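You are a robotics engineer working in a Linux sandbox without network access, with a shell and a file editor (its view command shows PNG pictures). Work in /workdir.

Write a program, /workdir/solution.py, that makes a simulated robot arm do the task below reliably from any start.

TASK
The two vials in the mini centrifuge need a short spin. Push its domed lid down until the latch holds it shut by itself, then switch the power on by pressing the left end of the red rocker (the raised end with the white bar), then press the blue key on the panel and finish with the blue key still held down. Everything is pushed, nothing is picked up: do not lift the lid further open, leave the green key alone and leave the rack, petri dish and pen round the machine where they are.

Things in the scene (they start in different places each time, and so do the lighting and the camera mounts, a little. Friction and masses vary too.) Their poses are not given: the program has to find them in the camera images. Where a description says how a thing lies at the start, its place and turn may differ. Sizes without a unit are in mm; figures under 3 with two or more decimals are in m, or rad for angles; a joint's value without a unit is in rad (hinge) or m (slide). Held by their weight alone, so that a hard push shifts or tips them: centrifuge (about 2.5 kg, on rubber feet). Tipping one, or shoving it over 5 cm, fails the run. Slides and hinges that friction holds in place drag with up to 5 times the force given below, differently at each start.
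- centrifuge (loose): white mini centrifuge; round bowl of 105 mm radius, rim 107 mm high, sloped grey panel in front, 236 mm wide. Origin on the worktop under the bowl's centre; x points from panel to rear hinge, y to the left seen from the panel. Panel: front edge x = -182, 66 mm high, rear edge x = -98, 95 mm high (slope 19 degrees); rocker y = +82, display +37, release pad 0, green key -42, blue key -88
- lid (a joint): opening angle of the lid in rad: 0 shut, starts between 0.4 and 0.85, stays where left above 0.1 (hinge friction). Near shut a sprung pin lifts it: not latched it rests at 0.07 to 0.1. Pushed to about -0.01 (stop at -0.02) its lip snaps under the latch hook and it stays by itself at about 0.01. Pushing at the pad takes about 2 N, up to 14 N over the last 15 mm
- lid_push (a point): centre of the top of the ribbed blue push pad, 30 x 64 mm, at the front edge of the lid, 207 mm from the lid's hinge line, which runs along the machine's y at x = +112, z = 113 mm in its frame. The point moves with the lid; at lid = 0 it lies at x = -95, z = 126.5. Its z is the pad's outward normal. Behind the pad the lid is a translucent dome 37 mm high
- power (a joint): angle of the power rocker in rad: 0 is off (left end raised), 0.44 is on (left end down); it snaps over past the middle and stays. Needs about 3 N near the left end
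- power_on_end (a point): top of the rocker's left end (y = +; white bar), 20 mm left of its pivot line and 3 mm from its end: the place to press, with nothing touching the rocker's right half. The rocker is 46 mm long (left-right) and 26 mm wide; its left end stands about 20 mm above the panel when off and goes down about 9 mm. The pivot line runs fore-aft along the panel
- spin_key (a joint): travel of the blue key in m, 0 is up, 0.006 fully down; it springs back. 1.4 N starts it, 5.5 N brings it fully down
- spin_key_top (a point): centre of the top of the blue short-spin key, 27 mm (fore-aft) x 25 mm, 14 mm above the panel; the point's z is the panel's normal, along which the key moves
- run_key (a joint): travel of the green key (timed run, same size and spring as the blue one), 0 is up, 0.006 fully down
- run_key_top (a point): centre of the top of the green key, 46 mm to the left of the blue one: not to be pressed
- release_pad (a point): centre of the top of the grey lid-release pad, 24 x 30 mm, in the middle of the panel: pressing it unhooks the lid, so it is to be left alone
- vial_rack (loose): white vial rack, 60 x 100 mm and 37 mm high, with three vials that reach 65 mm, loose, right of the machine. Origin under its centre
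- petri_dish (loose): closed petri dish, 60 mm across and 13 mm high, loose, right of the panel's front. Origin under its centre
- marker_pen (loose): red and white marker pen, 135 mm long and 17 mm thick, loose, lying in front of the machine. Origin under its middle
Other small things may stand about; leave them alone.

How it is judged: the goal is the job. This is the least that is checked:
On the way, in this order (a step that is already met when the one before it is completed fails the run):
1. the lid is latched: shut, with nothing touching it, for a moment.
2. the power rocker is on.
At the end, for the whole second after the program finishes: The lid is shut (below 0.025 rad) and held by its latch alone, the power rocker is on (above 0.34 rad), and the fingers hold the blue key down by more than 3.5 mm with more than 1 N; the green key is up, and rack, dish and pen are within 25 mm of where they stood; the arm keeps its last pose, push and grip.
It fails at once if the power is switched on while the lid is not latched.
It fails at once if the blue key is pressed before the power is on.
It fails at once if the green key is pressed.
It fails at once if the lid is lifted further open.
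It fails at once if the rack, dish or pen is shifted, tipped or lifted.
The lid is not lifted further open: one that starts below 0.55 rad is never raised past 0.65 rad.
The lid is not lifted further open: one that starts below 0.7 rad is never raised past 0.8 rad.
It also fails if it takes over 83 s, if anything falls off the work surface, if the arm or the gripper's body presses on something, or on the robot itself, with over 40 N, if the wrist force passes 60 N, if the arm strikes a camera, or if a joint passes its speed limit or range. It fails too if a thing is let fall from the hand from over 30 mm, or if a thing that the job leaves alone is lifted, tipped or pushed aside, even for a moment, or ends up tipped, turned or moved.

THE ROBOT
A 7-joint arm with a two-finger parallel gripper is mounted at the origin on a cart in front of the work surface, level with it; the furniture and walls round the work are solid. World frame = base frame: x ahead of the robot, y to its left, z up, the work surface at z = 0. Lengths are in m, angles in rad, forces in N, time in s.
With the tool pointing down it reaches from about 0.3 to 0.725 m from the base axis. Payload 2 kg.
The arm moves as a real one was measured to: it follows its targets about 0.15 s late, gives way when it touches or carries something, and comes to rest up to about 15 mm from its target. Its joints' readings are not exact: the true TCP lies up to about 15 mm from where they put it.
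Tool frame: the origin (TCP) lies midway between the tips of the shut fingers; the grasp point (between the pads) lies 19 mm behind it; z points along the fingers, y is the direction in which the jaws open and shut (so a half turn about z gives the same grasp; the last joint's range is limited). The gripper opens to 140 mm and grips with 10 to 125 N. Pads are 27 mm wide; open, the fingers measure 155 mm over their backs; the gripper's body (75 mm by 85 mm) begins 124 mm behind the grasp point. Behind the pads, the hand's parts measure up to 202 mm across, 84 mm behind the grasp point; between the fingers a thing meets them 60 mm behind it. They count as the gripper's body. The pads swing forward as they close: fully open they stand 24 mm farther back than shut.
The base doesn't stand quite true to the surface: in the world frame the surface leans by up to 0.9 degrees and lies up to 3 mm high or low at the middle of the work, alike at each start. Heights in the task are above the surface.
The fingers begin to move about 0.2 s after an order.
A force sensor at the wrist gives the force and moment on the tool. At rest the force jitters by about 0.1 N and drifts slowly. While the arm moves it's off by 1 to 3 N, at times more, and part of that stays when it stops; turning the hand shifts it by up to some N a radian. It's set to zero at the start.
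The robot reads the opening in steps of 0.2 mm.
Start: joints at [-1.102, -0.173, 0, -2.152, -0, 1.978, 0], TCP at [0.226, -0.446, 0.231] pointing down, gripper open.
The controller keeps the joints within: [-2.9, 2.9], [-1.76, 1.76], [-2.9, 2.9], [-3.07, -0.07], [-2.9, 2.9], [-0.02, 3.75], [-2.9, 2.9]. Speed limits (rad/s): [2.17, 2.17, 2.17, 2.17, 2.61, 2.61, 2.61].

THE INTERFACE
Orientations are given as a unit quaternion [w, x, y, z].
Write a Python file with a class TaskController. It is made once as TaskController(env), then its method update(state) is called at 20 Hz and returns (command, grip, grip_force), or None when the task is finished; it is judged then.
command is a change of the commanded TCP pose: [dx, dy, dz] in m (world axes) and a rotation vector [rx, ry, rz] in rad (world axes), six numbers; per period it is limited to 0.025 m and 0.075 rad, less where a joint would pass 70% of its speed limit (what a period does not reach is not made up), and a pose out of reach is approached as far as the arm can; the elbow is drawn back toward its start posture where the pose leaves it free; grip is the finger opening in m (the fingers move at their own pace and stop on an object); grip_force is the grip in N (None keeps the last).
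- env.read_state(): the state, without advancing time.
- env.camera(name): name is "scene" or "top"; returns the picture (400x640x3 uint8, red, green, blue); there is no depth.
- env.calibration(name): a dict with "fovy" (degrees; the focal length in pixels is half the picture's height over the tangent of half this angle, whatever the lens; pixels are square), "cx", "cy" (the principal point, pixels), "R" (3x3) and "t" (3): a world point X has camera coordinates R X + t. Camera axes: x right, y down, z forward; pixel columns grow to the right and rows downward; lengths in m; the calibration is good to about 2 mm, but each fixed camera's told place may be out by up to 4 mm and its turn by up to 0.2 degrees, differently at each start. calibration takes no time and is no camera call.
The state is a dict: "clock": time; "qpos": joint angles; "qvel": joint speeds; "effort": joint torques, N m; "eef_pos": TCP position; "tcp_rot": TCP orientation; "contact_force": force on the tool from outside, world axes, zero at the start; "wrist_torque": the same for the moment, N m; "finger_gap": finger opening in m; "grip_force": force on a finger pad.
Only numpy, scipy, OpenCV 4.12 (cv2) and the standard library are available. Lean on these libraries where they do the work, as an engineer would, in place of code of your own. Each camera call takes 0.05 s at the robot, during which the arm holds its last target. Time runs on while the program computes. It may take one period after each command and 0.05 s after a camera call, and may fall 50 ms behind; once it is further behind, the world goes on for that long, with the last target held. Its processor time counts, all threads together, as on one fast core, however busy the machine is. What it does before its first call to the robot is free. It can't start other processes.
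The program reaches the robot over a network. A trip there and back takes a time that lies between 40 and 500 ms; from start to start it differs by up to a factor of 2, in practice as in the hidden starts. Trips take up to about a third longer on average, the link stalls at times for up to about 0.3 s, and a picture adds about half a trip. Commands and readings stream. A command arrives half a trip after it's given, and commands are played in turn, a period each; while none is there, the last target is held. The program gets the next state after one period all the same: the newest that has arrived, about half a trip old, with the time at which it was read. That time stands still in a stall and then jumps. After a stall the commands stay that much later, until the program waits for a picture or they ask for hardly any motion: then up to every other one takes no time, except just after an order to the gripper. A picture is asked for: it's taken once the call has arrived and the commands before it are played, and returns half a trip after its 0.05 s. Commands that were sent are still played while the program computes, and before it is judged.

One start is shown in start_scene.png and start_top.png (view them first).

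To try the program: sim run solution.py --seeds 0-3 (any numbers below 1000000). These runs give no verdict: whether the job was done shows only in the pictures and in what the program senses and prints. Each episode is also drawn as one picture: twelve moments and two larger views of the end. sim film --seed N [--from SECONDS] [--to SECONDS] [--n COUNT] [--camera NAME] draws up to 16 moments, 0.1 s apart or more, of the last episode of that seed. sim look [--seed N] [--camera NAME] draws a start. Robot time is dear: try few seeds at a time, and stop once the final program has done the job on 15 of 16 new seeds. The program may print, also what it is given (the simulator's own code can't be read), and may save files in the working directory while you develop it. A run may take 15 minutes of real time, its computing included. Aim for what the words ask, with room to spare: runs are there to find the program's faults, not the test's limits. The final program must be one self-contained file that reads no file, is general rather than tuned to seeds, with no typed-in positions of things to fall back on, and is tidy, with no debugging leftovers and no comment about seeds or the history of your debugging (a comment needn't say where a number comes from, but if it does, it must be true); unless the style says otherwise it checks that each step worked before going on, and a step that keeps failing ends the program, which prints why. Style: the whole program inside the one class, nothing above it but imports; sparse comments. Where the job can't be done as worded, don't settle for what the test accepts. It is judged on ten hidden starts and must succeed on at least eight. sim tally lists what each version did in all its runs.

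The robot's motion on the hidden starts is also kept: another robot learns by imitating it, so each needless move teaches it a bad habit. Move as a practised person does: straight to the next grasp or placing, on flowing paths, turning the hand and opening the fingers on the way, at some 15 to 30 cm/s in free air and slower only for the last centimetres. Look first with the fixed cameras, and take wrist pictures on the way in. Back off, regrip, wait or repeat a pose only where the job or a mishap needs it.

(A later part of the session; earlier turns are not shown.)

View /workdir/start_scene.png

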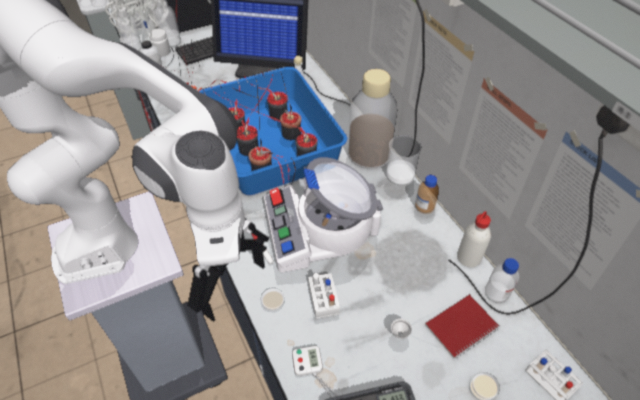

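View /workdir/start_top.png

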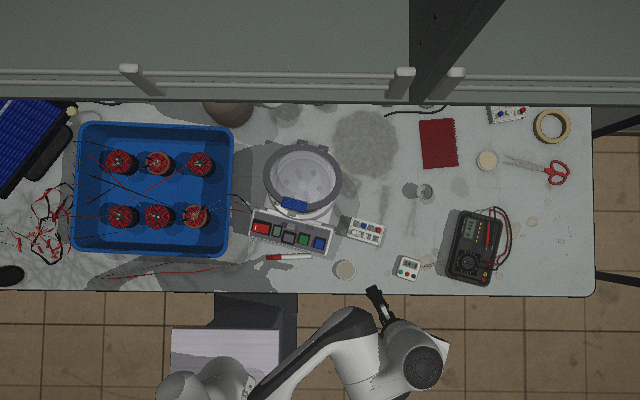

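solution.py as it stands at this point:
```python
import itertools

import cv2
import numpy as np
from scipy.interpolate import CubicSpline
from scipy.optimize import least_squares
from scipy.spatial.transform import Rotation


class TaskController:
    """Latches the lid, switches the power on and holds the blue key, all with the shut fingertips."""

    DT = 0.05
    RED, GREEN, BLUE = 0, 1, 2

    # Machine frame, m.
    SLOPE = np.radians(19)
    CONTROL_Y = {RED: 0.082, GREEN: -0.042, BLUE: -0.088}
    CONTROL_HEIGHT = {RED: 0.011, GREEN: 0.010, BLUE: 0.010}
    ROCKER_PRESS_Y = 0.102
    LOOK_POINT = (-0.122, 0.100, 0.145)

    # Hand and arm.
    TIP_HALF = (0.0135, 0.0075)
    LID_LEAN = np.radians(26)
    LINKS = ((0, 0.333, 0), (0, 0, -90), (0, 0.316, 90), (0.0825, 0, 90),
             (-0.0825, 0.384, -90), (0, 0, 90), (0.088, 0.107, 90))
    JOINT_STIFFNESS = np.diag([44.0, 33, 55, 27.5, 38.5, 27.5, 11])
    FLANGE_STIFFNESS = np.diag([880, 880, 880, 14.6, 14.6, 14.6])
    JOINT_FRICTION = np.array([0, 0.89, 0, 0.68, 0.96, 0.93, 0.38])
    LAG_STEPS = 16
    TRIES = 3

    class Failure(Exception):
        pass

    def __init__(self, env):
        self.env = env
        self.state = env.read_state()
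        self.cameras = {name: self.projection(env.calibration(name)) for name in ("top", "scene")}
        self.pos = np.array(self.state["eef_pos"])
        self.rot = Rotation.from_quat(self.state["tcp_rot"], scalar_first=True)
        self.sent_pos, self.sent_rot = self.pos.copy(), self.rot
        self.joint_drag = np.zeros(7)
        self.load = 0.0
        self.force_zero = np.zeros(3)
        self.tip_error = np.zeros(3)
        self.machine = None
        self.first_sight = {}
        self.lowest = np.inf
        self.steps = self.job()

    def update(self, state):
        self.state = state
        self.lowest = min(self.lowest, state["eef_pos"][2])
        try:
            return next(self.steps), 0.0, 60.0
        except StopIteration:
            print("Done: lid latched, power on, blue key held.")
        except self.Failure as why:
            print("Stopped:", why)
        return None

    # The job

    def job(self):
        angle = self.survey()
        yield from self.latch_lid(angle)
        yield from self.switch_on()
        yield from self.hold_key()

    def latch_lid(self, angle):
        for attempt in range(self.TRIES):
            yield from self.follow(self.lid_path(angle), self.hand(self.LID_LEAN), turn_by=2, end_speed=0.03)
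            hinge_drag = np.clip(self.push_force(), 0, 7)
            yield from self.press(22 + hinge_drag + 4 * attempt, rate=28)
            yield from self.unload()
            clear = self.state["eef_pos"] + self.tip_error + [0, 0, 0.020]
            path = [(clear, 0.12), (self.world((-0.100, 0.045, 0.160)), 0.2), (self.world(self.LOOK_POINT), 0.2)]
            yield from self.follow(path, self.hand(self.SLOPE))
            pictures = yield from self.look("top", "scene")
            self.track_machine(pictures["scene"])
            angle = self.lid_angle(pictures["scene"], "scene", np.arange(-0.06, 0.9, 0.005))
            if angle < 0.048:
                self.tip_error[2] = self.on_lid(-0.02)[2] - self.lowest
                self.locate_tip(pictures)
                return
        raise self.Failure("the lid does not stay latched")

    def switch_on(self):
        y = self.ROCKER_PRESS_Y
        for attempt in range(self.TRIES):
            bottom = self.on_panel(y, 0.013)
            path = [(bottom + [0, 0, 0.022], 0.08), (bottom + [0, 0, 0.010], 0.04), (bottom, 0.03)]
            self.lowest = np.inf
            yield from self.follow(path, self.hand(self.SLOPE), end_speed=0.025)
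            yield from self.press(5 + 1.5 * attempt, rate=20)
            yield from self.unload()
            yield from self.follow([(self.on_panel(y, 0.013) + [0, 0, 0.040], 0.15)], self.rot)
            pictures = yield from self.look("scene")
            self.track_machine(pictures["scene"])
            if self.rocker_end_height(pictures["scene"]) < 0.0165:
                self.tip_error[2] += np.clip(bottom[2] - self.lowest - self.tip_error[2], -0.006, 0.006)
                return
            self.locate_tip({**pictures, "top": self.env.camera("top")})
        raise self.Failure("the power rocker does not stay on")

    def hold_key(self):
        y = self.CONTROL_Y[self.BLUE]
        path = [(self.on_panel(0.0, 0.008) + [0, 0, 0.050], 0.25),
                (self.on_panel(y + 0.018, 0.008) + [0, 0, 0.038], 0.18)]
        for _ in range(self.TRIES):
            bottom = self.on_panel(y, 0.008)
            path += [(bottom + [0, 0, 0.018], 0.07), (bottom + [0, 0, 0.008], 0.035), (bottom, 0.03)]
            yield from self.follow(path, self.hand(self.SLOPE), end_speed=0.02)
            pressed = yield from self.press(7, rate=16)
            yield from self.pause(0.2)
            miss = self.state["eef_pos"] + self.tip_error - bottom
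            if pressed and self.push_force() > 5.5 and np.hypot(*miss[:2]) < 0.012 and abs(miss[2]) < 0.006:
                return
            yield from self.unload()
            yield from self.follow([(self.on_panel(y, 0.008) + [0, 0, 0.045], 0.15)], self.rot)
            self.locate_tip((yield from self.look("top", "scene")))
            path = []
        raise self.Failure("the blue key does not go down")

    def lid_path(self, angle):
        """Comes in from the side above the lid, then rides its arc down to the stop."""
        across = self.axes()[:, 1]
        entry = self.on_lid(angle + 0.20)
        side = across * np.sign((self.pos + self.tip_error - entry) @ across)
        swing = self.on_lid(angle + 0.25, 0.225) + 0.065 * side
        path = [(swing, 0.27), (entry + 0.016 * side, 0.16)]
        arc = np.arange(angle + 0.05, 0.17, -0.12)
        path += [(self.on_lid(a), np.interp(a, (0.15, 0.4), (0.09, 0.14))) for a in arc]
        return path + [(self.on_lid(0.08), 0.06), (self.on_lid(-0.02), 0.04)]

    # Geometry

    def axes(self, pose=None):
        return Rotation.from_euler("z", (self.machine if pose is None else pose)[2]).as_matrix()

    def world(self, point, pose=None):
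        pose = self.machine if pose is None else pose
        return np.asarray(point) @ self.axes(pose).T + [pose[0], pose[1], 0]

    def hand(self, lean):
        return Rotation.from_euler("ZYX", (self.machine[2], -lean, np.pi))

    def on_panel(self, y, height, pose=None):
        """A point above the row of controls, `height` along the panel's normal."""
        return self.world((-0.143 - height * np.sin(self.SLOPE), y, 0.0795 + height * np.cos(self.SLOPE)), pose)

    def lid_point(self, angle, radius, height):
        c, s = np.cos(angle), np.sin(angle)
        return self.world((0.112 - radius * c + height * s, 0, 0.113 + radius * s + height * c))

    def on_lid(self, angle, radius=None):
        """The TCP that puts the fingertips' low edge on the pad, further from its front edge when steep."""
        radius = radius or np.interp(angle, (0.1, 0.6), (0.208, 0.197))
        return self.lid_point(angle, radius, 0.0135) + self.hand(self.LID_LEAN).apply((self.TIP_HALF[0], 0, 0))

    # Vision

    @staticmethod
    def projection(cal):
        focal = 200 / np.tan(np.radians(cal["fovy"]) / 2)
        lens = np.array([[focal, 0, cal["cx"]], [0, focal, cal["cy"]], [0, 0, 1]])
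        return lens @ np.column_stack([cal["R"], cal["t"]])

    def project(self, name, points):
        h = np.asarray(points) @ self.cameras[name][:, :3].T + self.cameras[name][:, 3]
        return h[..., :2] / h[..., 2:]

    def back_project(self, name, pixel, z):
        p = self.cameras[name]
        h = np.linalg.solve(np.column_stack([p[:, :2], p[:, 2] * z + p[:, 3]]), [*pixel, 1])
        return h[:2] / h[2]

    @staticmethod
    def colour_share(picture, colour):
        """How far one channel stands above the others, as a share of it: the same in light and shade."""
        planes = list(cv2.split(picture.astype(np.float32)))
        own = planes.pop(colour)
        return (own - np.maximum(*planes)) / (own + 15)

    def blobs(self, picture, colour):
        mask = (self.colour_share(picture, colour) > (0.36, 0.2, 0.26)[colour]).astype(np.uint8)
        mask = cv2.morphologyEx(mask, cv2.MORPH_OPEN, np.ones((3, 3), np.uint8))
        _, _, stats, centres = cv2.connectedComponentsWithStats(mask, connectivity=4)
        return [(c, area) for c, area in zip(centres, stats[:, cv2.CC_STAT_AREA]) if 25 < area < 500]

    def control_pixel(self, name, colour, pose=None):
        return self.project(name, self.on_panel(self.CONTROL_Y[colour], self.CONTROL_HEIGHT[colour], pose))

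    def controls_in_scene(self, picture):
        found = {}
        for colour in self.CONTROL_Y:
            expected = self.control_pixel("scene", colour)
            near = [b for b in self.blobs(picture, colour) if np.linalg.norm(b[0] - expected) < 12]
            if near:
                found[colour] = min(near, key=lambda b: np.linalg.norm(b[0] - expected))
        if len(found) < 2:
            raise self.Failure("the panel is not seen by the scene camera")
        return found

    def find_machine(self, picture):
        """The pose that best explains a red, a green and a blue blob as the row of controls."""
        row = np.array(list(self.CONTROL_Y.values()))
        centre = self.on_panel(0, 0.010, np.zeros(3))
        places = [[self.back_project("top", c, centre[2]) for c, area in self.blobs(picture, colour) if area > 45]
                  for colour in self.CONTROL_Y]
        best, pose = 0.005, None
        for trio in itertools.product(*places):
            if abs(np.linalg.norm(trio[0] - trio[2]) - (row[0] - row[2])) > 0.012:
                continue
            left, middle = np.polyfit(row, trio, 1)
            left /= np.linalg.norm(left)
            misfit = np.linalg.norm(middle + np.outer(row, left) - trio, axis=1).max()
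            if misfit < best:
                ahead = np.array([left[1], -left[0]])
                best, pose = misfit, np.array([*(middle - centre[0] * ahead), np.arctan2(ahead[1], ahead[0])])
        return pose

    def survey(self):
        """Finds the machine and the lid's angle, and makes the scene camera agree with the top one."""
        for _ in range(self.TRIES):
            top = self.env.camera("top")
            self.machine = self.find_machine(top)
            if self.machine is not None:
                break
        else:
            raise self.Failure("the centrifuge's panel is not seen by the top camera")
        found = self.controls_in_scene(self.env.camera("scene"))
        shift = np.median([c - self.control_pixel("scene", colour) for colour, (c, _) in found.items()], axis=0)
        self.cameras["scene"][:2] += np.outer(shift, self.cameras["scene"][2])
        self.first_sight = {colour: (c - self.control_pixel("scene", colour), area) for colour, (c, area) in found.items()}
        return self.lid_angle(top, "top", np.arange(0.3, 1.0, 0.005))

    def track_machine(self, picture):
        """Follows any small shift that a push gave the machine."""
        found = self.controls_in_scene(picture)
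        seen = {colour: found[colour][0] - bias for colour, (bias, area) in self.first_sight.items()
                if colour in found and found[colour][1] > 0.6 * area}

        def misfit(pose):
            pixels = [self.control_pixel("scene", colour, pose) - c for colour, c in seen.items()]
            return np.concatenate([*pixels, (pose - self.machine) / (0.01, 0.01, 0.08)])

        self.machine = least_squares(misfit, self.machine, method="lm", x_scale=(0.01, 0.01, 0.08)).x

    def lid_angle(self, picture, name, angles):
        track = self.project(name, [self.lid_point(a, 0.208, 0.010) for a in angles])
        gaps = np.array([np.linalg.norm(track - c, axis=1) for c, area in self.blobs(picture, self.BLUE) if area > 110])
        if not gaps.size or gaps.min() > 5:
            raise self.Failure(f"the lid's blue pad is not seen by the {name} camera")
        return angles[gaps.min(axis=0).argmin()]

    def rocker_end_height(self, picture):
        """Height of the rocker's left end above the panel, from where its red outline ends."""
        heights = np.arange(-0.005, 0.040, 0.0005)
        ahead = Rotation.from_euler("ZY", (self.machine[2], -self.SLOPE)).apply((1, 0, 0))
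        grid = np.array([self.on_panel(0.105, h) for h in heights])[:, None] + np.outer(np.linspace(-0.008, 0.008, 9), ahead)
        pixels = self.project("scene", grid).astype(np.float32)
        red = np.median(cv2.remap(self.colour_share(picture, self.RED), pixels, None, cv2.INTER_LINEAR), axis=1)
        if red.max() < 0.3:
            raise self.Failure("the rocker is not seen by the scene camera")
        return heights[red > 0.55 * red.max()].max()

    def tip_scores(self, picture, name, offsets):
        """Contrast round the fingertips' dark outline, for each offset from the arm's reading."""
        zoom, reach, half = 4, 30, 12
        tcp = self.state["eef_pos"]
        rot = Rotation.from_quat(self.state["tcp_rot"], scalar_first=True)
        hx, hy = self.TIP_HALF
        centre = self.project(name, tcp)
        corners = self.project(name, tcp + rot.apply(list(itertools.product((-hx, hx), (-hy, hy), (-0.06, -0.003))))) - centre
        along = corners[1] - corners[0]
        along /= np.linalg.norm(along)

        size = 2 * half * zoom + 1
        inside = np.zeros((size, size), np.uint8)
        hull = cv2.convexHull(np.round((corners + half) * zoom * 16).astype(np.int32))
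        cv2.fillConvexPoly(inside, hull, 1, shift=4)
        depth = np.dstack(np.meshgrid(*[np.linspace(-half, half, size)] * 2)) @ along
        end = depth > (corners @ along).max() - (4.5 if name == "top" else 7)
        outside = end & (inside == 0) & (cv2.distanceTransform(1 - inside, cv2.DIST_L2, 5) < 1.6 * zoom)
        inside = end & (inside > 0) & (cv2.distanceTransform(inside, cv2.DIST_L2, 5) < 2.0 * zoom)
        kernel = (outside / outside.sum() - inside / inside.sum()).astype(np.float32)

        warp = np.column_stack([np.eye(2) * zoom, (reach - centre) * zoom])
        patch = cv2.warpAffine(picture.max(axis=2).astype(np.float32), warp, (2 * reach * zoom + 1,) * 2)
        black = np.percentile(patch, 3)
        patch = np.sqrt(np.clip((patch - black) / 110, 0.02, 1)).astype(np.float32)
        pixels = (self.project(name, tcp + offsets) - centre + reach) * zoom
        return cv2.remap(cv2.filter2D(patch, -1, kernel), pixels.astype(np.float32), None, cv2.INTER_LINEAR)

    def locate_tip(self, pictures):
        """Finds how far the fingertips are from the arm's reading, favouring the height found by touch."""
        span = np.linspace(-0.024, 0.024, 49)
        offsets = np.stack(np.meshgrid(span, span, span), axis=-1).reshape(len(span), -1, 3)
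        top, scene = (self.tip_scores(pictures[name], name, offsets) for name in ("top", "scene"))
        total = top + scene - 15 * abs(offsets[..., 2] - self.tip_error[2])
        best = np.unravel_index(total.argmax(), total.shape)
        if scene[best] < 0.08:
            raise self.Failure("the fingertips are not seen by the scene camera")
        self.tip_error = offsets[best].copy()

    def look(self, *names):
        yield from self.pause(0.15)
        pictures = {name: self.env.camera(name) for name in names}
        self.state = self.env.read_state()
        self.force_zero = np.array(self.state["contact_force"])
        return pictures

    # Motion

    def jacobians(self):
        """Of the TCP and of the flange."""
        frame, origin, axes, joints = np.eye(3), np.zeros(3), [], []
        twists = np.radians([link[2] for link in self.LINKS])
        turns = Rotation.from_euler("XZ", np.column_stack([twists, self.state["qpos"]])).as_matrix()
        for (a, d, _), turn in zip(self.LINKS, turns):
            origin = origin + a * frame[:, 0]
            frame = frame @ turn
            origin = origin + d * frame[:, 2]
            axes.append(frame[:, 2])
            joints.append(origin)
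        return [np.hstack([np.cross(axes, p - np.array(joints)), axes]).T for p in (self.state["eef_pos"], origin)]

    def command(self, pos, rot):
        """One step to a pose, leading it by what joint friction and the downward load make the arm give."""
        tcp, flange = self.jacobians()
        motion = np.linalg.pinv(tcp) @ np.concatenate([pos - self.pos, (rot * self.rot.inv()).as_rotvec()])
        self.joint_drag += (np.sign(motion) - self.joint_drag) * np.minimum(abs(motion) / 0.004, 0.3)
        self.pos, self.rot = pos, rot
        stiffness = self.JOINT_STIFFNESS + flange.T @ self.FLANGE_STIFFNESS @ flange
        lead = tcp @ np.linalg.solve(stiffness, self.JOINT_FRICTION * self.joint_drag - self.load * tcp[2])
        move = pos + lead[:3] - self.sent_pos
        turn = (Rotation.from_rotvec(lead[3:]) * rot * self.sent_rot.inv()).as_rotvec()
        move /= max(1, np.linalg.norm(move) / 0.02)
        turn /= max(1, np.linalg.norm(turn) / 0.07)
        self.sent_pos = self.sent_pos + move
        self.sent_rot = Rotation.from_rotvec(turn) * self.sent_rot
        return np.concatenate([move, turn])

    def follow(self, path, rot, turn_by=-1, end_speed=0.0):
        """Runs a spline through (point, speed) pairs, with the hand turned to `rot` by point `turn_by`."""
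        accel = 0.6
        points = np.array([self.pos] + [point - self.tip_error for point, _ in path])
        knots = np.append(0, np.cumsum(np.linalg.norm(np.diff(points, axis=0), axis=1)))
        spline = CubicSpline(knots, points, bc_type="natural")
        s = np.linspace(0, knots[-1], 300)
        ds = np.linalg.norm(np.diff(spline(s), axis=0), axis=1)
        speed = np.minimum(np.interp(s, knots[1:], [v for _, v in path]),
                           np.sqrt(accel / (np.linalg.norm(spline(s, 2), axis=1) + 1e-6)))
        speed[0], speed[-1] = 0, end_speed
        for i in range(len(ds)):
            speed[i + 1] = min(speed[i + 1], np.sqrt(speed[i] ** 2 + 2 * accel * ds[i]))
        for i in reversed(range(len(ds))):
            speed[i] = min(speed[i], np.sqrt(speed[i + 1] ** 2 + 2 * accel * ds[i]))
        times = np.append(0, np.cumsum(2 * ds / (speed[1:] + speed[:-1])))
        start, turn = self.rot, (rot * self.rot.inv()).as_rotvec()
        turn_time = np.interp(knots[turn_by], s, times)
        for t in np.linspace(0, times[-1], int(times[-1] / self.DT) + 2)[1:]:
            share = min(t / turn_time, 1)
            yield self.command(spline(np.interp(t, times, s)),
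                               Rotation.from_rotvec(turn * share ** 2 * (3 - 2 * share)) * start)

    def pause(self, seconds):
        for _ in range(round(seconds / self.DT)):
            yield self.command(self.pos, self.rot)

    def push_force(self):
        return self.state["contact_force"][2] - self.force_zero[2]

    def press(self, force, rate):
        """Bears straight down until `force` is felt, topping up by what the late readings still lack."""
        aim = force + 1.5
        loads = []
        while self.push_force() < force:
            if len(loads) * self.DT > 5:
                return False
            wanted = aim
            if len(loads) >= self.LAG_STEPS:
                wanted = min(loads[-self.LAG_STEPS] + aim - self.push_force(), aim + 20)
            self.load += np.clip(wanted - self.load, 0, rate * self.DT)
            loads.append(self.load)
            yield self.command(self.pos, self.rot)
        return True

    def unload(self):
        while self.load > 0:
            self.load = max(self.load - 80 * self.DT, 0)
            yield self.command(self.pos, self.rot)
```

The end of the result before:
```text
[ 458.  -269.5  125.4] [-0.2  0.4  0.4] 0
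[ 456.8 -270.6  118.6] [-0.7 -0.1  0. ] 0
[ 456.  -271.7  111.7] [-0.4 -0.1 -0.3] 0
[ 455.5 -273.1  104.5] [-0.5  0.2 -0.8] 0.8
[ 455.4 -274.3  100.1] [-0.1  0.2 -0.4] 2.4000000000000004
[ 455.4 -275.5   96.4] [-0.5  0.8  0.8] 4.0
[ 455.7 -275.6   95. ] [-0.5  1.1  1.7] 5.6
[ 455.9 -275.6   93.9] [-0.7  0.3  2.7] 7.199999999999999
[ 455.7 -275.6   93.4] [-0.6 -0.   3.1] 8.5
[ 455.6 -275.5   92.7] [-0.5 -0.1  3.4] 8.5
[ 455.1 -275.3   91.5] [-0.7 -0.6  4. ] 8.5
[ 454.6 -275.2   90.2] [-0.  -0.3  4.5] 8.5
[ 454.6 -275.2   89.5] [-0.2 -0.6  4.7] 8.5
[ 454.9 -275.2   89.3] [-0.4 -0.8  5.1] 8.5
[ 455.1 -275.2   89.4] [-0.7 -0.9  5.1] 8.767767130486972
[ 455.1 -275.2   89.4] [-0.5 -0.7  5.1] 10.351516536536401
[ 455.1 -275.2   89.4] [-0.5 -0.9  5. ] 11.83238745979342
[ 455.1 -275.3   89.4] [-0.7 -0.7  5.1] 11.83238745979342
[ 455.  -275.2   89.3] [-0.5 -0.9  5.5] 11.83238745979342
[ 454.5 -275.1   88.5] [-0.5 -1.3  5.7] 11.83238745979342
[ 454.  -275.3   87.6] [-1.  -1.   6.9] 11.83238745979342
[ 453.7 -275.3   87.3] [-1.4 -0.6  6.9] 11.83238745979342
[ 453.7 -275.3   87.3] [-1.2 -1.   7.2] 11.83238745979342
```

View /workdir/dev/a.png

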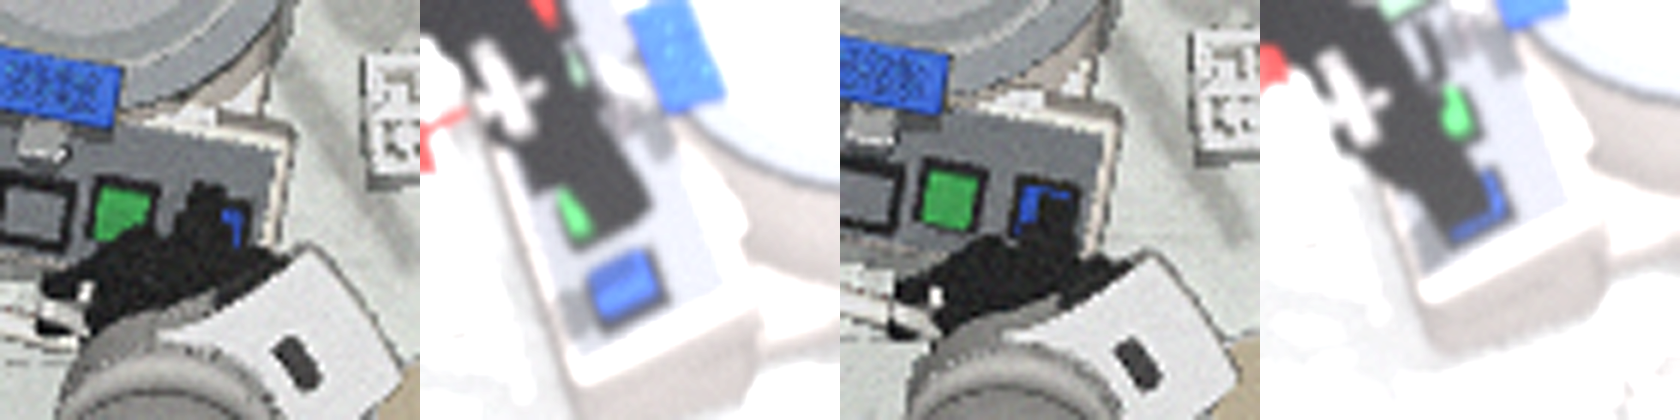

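```bash
cd /workdir; python3 - <<'E'
s=open('solution.py').read()
def r(a,b):
    global s
    assert s.count(a)==1,a
    s=s.replace(a,b)
r("""            self.locate_tip((yield from self.look("top", "scene")))
""","""            yield from self.pause(0.4)
            self.locate_tip((yield from self.look("top", "scene")))
""")
r("""            self.locate_tip({**pictures, "top": self.env.camera("top")})
""","""            self.locate_tip((yield from self.look("top", "scene")))
""")
r("""        self.first_sight = {colour: (c - self.control_pixel("scene", colour), area) for colour, (c, area) in found.items()}
""","""        self.first_sight = {colour: (c - self.control_pixel("scene", colour), area)
                            for colour, (c, area) in found.items()}
""")
r("""        gaps = np.array([np.linalg.norm(track - c, axis=1) for c, area in self.blobs(picture, self.BLUE) if area > 110])
""","""        pads = [c for c, area in self.blobs(picture, self.BLUE) if area > 110]
        gaps = np.array([np.linalg.norm(track - c, axis=1) for c in pads])
""")
r("""        grid = np.array([self.on_panel(0.105, h) for h in heights])[:, None] + np.outer(np.linspace(-0.008, 0.008, 9), ahead)
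""","""        column = np.array([self.on_panel(0.105, h) for h in heights])
        grid = column[:, None] + np.outer(np.linspace(-0.008, 0.008, 9), ahead)
""")
r("""        corners = self.project(name, tcp + rot.apply(list(itertools.product((-hx, hx), (-hy, hy), (-0.06, -0.003))))) - centre
""","""        box = list(itertools.product((-hx, hx), (-hy, hy), (-0.06, -0.003)))
        corners = self.project(name, tcp + rot.apply(box)) - centre
""")
r("""    LAG_STEPS = 16
""","""
    LATCHED_BELOW = 0.048
    ROCKER_ON_BELOW = 0.0165
    LAG_STEPS = 16
""")
r("angle < 0.048","angle < self.LATCHED_BELOW")
r("< 0.0165:","< self.ROCKER_ON_BELOW:")
open('solution.py','w').write(s)
E
sed -n 1,135p solution.py; awk 'length>120' solution.py; sim run solution.py --seeds 100-107
```

```text
import itertools

import cv2
import numpy as np
from scipy.interpolate import CubicSpline
from scipy.optimize import least_squares
from scipy.spatial.transform import Rotation


class TaskController:
    """Latches the lid, switches the power on and holds the blue key, all with the shut fingertips."""

    DT = 0.05
    RED, GREEN, BLUE = 0, 1, 2

    # Machine frame, m.
    SLOPE = np.radians(19)
    CONTROL_Y = {RED: 0.082, GREEN: -0.042, BLUE: -0.088}
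    CONTROL_HEIGHT = {RED: 0.011, GREEN: 0.010, BLUE: 0.010}
    ROCKER_PRESS_Y = 0.102
    LOOK_POINT = (-0.122, 0.100, 0.145)

    # Hand and arm.
    TIP_HALF = (0.0135, 0.0075)
    LID_LEAN = np.radians(26)
    LINKS = ((0, 0.333, 0), (0, 0, -90), (0, 0.316, 90), (0.0825, 0, 90),
             (-0.0825, 0.384, -90), (0, 0, 90), (0.088, 0.107, 90))
    JOINT_STIFFNESS = np.diag([44.0, 33, 55, 27.5, 38.5, 27.5, 11])
    FLANGE_STIFFNESS = np.diag([880, 880, 880, 14.6, 14.6, 14.6])
    JOINT_FRICTION = np.array([0, 0.89, 0, 0.68, 0.96, 0.93, 0.38])

    LATCHED_BELOW = 0.048
    ROCKER_ON_BELOW = 0.0165
    LAG_STEPS = 16
    TRIES = 3

    class Failure(Exception):
        pass

    def __init__(self, env):
        self.env = env
        self.state = env.read_state()
        self.cameras = {name: self.projection(env.calibration(name)) for name in ("top", "scene")}
        self.pos = np.array(self.state["eef_pos"])
        self.rot = Rotation.from_quat(self.state["tcp_rot"], scalar_first=True)
        self.sent_pos, self.sent_rot = self.pos.copy(), self.rot
        self.joint_drag = np.zeros(7)
        self.load = 0.0
        self.force_zero = np.zeros(3)
        self.tip_error = np.zeros(3)
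        self.machine = None
        self.first_sight = {}
        self.lowest = np.inf
        self.steps = self.job()

    def update(self, state):
        self.state = state
        self.lowest = min(self.lowest, state["eef_pos"][2])
        try:
            return next(self.steps), 0.0, 60.0
        except StopIteration:
            print("Done: lid latched, power on, blue key held.")
        except self.Failure as why:
            print("Stopped:", why)
        return None

    # The job

    def job(self):
        angle = self.survey()
        yield from self.latch_lid(angle)
        yield from self.switch_on()
        yield from self.hold_key()

    def latch_lid(self, angle):
        for attempt in range(self.TRIES):
            yield from self.follow(self.lid_path(angle), self.hand(self.LID_LEAN), turn_by=2, end_speed=0.03)
            hinge_drag = np.clip(self.push_force(), 0, 7)
            yield from self.press(22 + hinge_drag + 4 * attempt, rate=28)
            yield from self.unload()
            clear = self.state["eef_pos"] + self.tip_error + [0, 0, 0.020]
            path = [(clear, 0.12), (self.world((-0.100, 0.045, 0.160)), 0.2), (self.world(self.LOOK_POINT), 0.2)]
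            yield from self.follow(path, self.hand(self.SLOPE))
            pictures = yield from self.look("top", "scene")
            self.track_machine(pictures["scene"])
            angle = self.lid_angle(pictures["scene"], "scene", np.arange(-0.06, 0.9, 0.005))
            if angle < self.LATCHED_BELOW:
                self.tip_error[2] = self.on_lid(-0.02)[2] - self.lowest
                self.locate_tip(pictures)
                return
        raise self.Failure("the lid does not stay latched")

    def switch_on(self):
        y = self.ROCKER_PRESS_Y
        for attempt in range(self.TRIES):
            bottom = self.on_panel(y, 0.013)
            path = [(bottom + [0, 0, 0.022], 0.08), (bottom + [0, 0, 0.010], 0.04), (bottom, 0.03)]
            self.lowest = np.inf
            yield from self.follow(path, self.hand(self.SLOPE), end_speed=0.025)
            yield from self.press(5 + 1.5 * attempt, rate=20)
            yield from self.unload()
            yield from self.follow([(self.on_panel(y, 0.013) + [0, 0, 0.040], 0.15)], self.rot)
            pictures = yield from self.look("scene")
            self.track_machine(pictures["scene"])
            if self.rocker_end_height(pictures["scene"]) < self.ROCKER_ON_BELOW:
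                self.tip_error[2] += np.clip(bottom[2] - self.lowest - self.tip_error[2], -0.006, 0.006)
                return
            self.locate_tip((yield from self.look("top", "scene")))
        raise self.Failure("the power rocker does not stay on")

    def hold_key(self):
        y = self.CONTROL_Y[self.BLUE]
        path = [(self.on_panel(0.0, 0.008) + [0, 0, 0.050], 0.25),
                (self.on_panel(y + 0.018, 0.008) + [0, 0, 0.038], 0.18)]
        for _ in range(self.TRIES):
            bottom = self.on_panel(y, 0.008)
            path += [(bottom + [0, 0, 0.018], 0.07), (bottom + [0, 0, 0.008], 0.035), (bottom, 0.03)]
            yield from self.follow(path, self.hand(self.SLOPE), end_speed=0.02)
            pressed = yield from self.press(7, rate=16)
            yield from self.pause(0.2)
            miss = self.state["eef_pos"] + self.tip_error - bottom
            if pressed and self.push_force() > 5.5 and np.hypot(*miss[:2]) < 0.012 and abs(miss[2]) < 0.006:
                return
            yield from self.unload()
            yield from self.follow([(self.on_panel(y, 0.008) + [0, 0, 0.045], 0.15)], self.rot)
            yield from self.pause(0.4)
            self.locate_tip((yield from self.look("top", "scene")))
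            path = []
        raise self.Failure("the blue key does not go down")

    def lid_path(self, angle):
        """Comes in from the side above the lid, then rides its arc down to the stop."""
        across = self.axes()[:, 1]
        entry = self.on_lid(angle + 0.20)
        side = across * np.sign((self.pos + self.tip_error - entry) @ across)
seed 100: ran (16.03 s, 0.05 s of it while the program computed)
  peaks (forces smoothed over 0.04 s; joint_speed as a share of its limit): {'wrist_N': 27.39, 'joint_speed': 0.24}
  printed:
    Done: lid latched, power on, blue key held.
seed 101: ran (15.49 s, 0.05 s of it while the program computed)
  peaks (forces smoothed over 0.04 s; joint_speed as a share of its limit): {'wrist_N': 26.74, 'joint_speed': 0.31}
  printed:
    Done: lid latched, power on, blue key held.
seed 102: ran (16.85 s, 0.05 s of it while the program computed)
  peaks (forces smoothed over 0.04 s; joint_speed as a share of its limit): {'wrist_N': 27.56, 'joint_speed': 0.25}
  printed:
    Done: lid latched, power on, blue key held.
seed 103: ran (15.85 s, 0.06 s of it while the program computed)
  peaks (forces smoothed over 0.04 s; joint_speed as a share of its limit): {'wrist_N': 25.51, 'joint_speed': 0.33}
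  printed:
    Done: lid latched, power on, blue key held.
seed 104: ran (15.78 s, 0.06 s of it while the program computed)
  peaks (forces smoothed over 0.04 s; joint_speed as a share of its limit): {'wrist_N': 25.78, 'joint_speed': 0.25}
  printed:
    Done: lid latched, power on, blue key held.
seed 105: ran (16.53 s, 0.05 s of it while the program computed)
  peaks (forces smoothed over 0.04 s; joint_speed as a share of its limit): {'wrist_N': 26.52, 'joint_speed': 0.26}
  printed:
    Done: lid latched, power on, blue key held.
seed 106: ran (18.49 s, 0.06 s of it while the program computed)
  peaks (forces smoothed over 0.04 s; joint_speed as a share of its limit): {'wrist_N': 25.99, 'joint_speed': 0.29}
  printed:
    Done: lid latched, power on, blue key held.
seed 107: ran (14.7 s, 0.05 s of it while the program computed)
  peaks (forces smoothed over 0.04 s; joint_speed as a share of its limit): {'wrist_N': 24.43, 'joint_speed': 0.32}
  printed:
    Done: lid latched, power on, blue key held.
seed 100 drawn, picture: /workdir/pics/film_31_100.png
seed 101 drawn, picture: /workdir/pics/film_31_101.png
seed 102 drawn, picture: /workdir/pics/film_31_102.png
seed 103 drawn, picture: /workdir/pics/film_31_103.png
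seed 104 drawn, picture: /workdir/pics/film_31_104.png
seed 105 drawn, picture: /workdir/pics/film_31_105.png
seed 106 drawn, picture: /workdir/pics/film_31_106.png
seed 107 drawn, picture: /workdir/pics/film_31_107.png
8 run
```

```bash
cd /workdir; sim run solution.py --seeds 108-115 | grep -v drawn; python3 - <<'E'
import cv2,glob,numpy as np
T=[];S=[]
for s in range(100,116):
    im=cv2.imread(glob.glob('/workdir/pics/film_*_%d.png'%s)[0]); 
    a=cv2.convertScaleAbs(cv2.resize(im[675+150:675+330,200:420],None,fx=2.1,fy=2.1,interpolation=cv2.INTER_CUBIC),alpha=1.3); cv2.putText(a,str(s),(5,25),0,.8,(0,255,255),2); T.append(a)
    a=cv2.resize(im[675+170:675+350,600+210:600+430],None,fx=2.1,fy=2.1,interpolation=cv2.INTER_CUBIC); cv2.putText(a,str(s),(5,25),0,.8,(0,255,255),2); S.append(a)
for n,X in(('a',T),('b',S)): cv2.imwrite('dev/%s.png'%n,np.vstack([np.hstack(X[i:i+4]) for i in range(0,16,4)]))
E
sim tally
```

View /workdir/dev/a.png

View /workdir/dev/b.png

```text
seed 108: ran (17.3 s, 0.06 s of it while the program computed)
  peaks (forces smoothed over 0.04 s; joint_speed as a share of its limit): {'wrist_N': 26.38, 'joint_speed': 0.28}
  printed:
    Done: lid latched, power on, blue key held.
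seed 109: ran (15.75 s, 0.06 s of it while the program computed)
  peaks (forces smoothed over 0.04 s; joint_speed as a share of its limit): {'wrist_N': 25.27, 'joint_speed': 0.24}
  printed:
    Done: lid latched, power on, blue key held.
seed 110: ran (15.92 s, 0.06 s of it while the program computed)
  peaks (forces smoothed over 0.04 s; joint_speed as a share of its limit): {'wrist_N': 27.04, 'joint_speed': 0.23}
  printed:
    Done: lid latched, power on, blue key held.
seed 111: ran (15.83 s, 0.06 s of it while the program computed)
  peaks (forces smoothed over 0.04 s; joint_speed as a share of its limit): {'wrist_N': 27.48, 'joint_speed': 0.25}
  printed:
    Done: lid latched, power on, blue key held.
seed 112: ran (16.39 s, 0.05 s of it while the program computed)
  peaks (forces smoothed over 0.04 s; joint_speed as a share of its limit): {'wrist_N': 27.24, 'joint_speed': 0.24}
  printed:
    Done: lid latched, power on, blue key held.
seed 113: ran (15.51 s, 0.05 s of it while the program computed)
  peaks (forces smoothed over 0.04 s; joint_speed as a share of its limit): {'wrist_N': 25.42, 'joint_speed': 0.24}
  printed:
    Done: lid latched, power on, blue key held.
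seed 114: ran (17.72 s, 0.05 s of it while the program computed)
  peaks (forces smoothed over 0.04 s; joint_speed as a share of its limit): {'wrist_N': 26.29, 'joint_speed': 0.25}
  printed:
    Done: lid latched, power on, blue key held.
seed 115: ran (16.48 s, 0.05 s of it while the program computed)
  peaks (forces smoothed over 0.04 s; joint_speed as a share of its limit): {'wrist_N': 25.7, 'joint_speed': 0.24}
  printed:
    Done: lid latched, power on, blue key held.
8 run
version 1, dev/snap.py: 2 runs, on seeds 0-1; peak wrist force 0 N, highest fall 0 mm, largest shift of a thing to be left alone 0 mm
version 2, dev/snap.py: 10 runs, on seeds 2-11; peak wrist force 0 N, highest fall 0 mm, largest shift of a thing to be left alone 0 mm
version 3, dev/ex1.py: 2 runs, on seeds 0-1; peak wrist force 36 N, highest fall 0 mm, largest shift of a thing to be left alone 0 mm
version 4, dev/logged.py: 4 runs, on seeds 3-4,8,10; peak wrist force 29 N, highest fall 0 mm, largest shift of a thing to be left alone 0 mm
version 5, dev/faulty.py: 1 runs, on seeds 6; peak wrist force 28 N, highest fall 0 mm, largest shift of a thing to be left alone 0 mm
version 6, dev/logged.py: 4 runs, on seeds 20-23; peak wrist force 31 N, highest fall 0 mm, largest shift of a thing to be left alone 0 mm
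version 7, solution.py as it stands: 16 runs, on seeds 100-115; peak wrist force 28 N, highest fall 0 mm, largest shift of a thing to be left alone 0 mm
```

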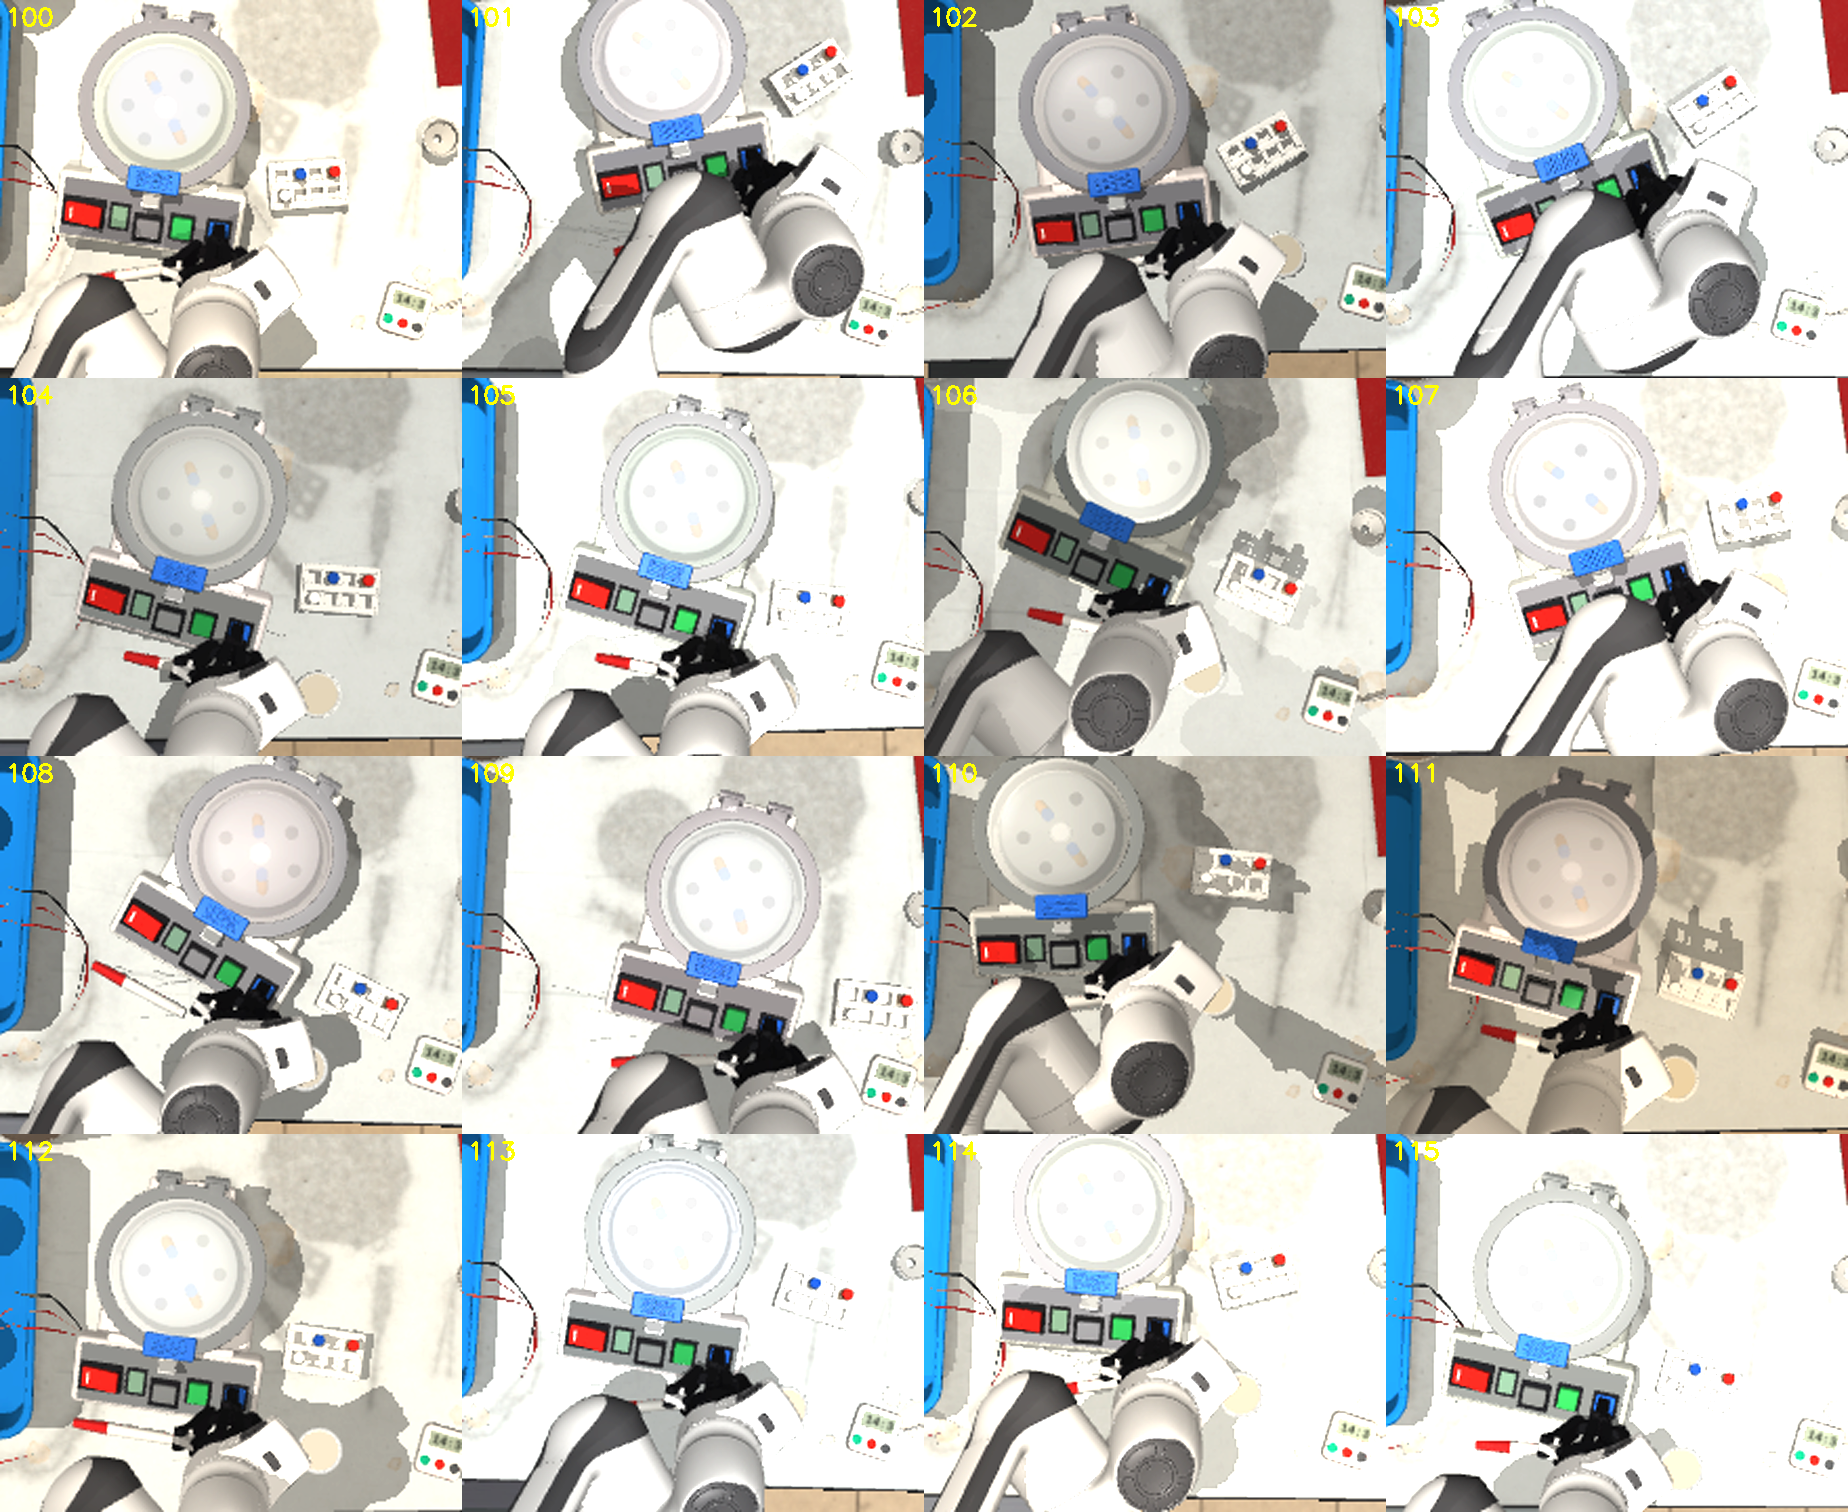

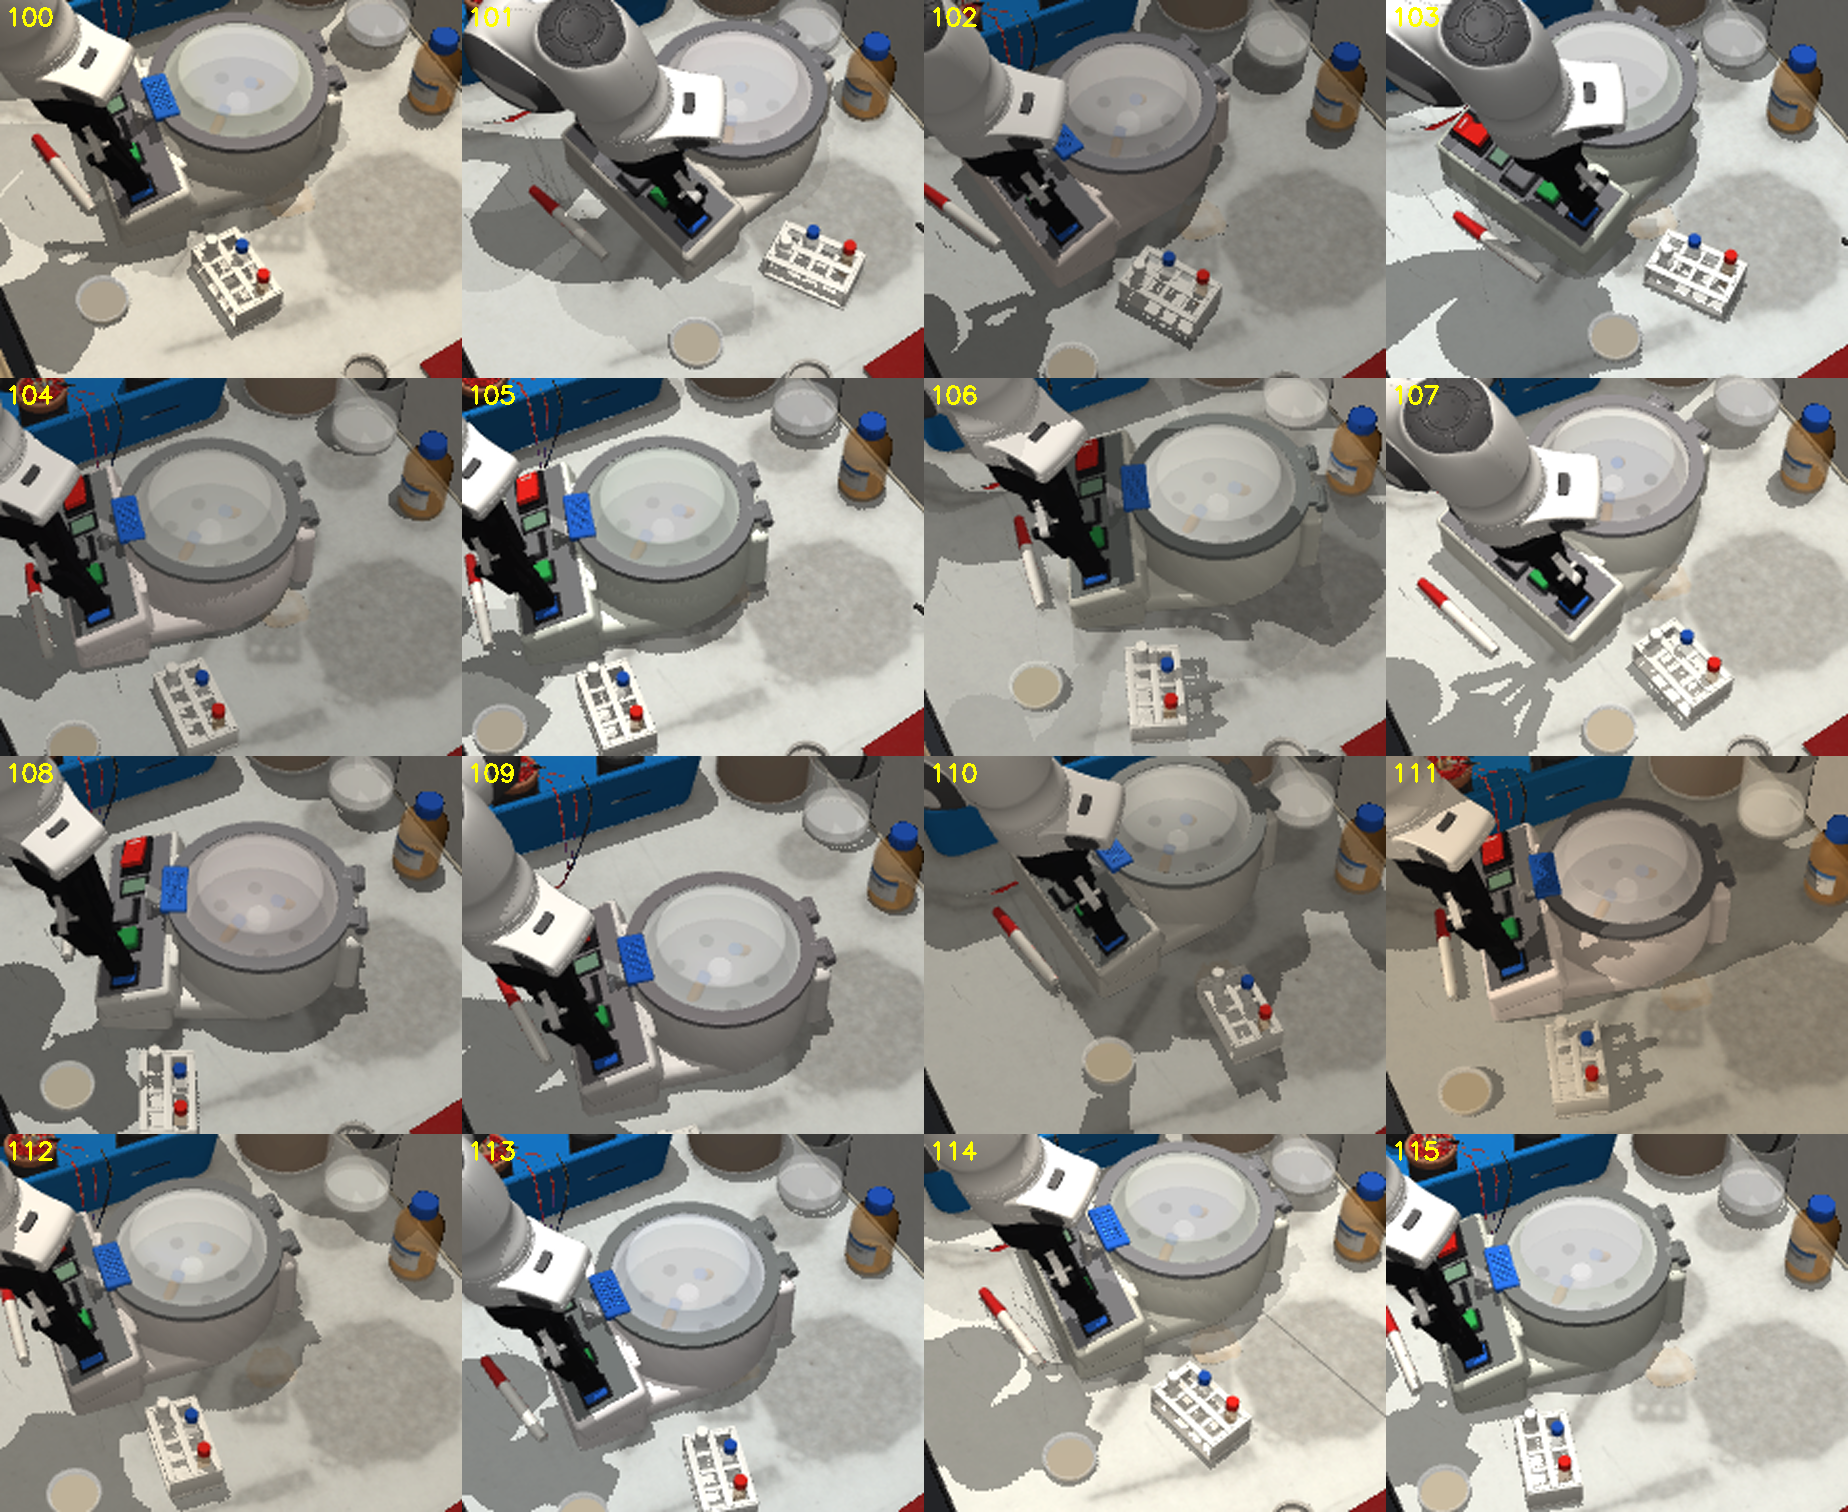

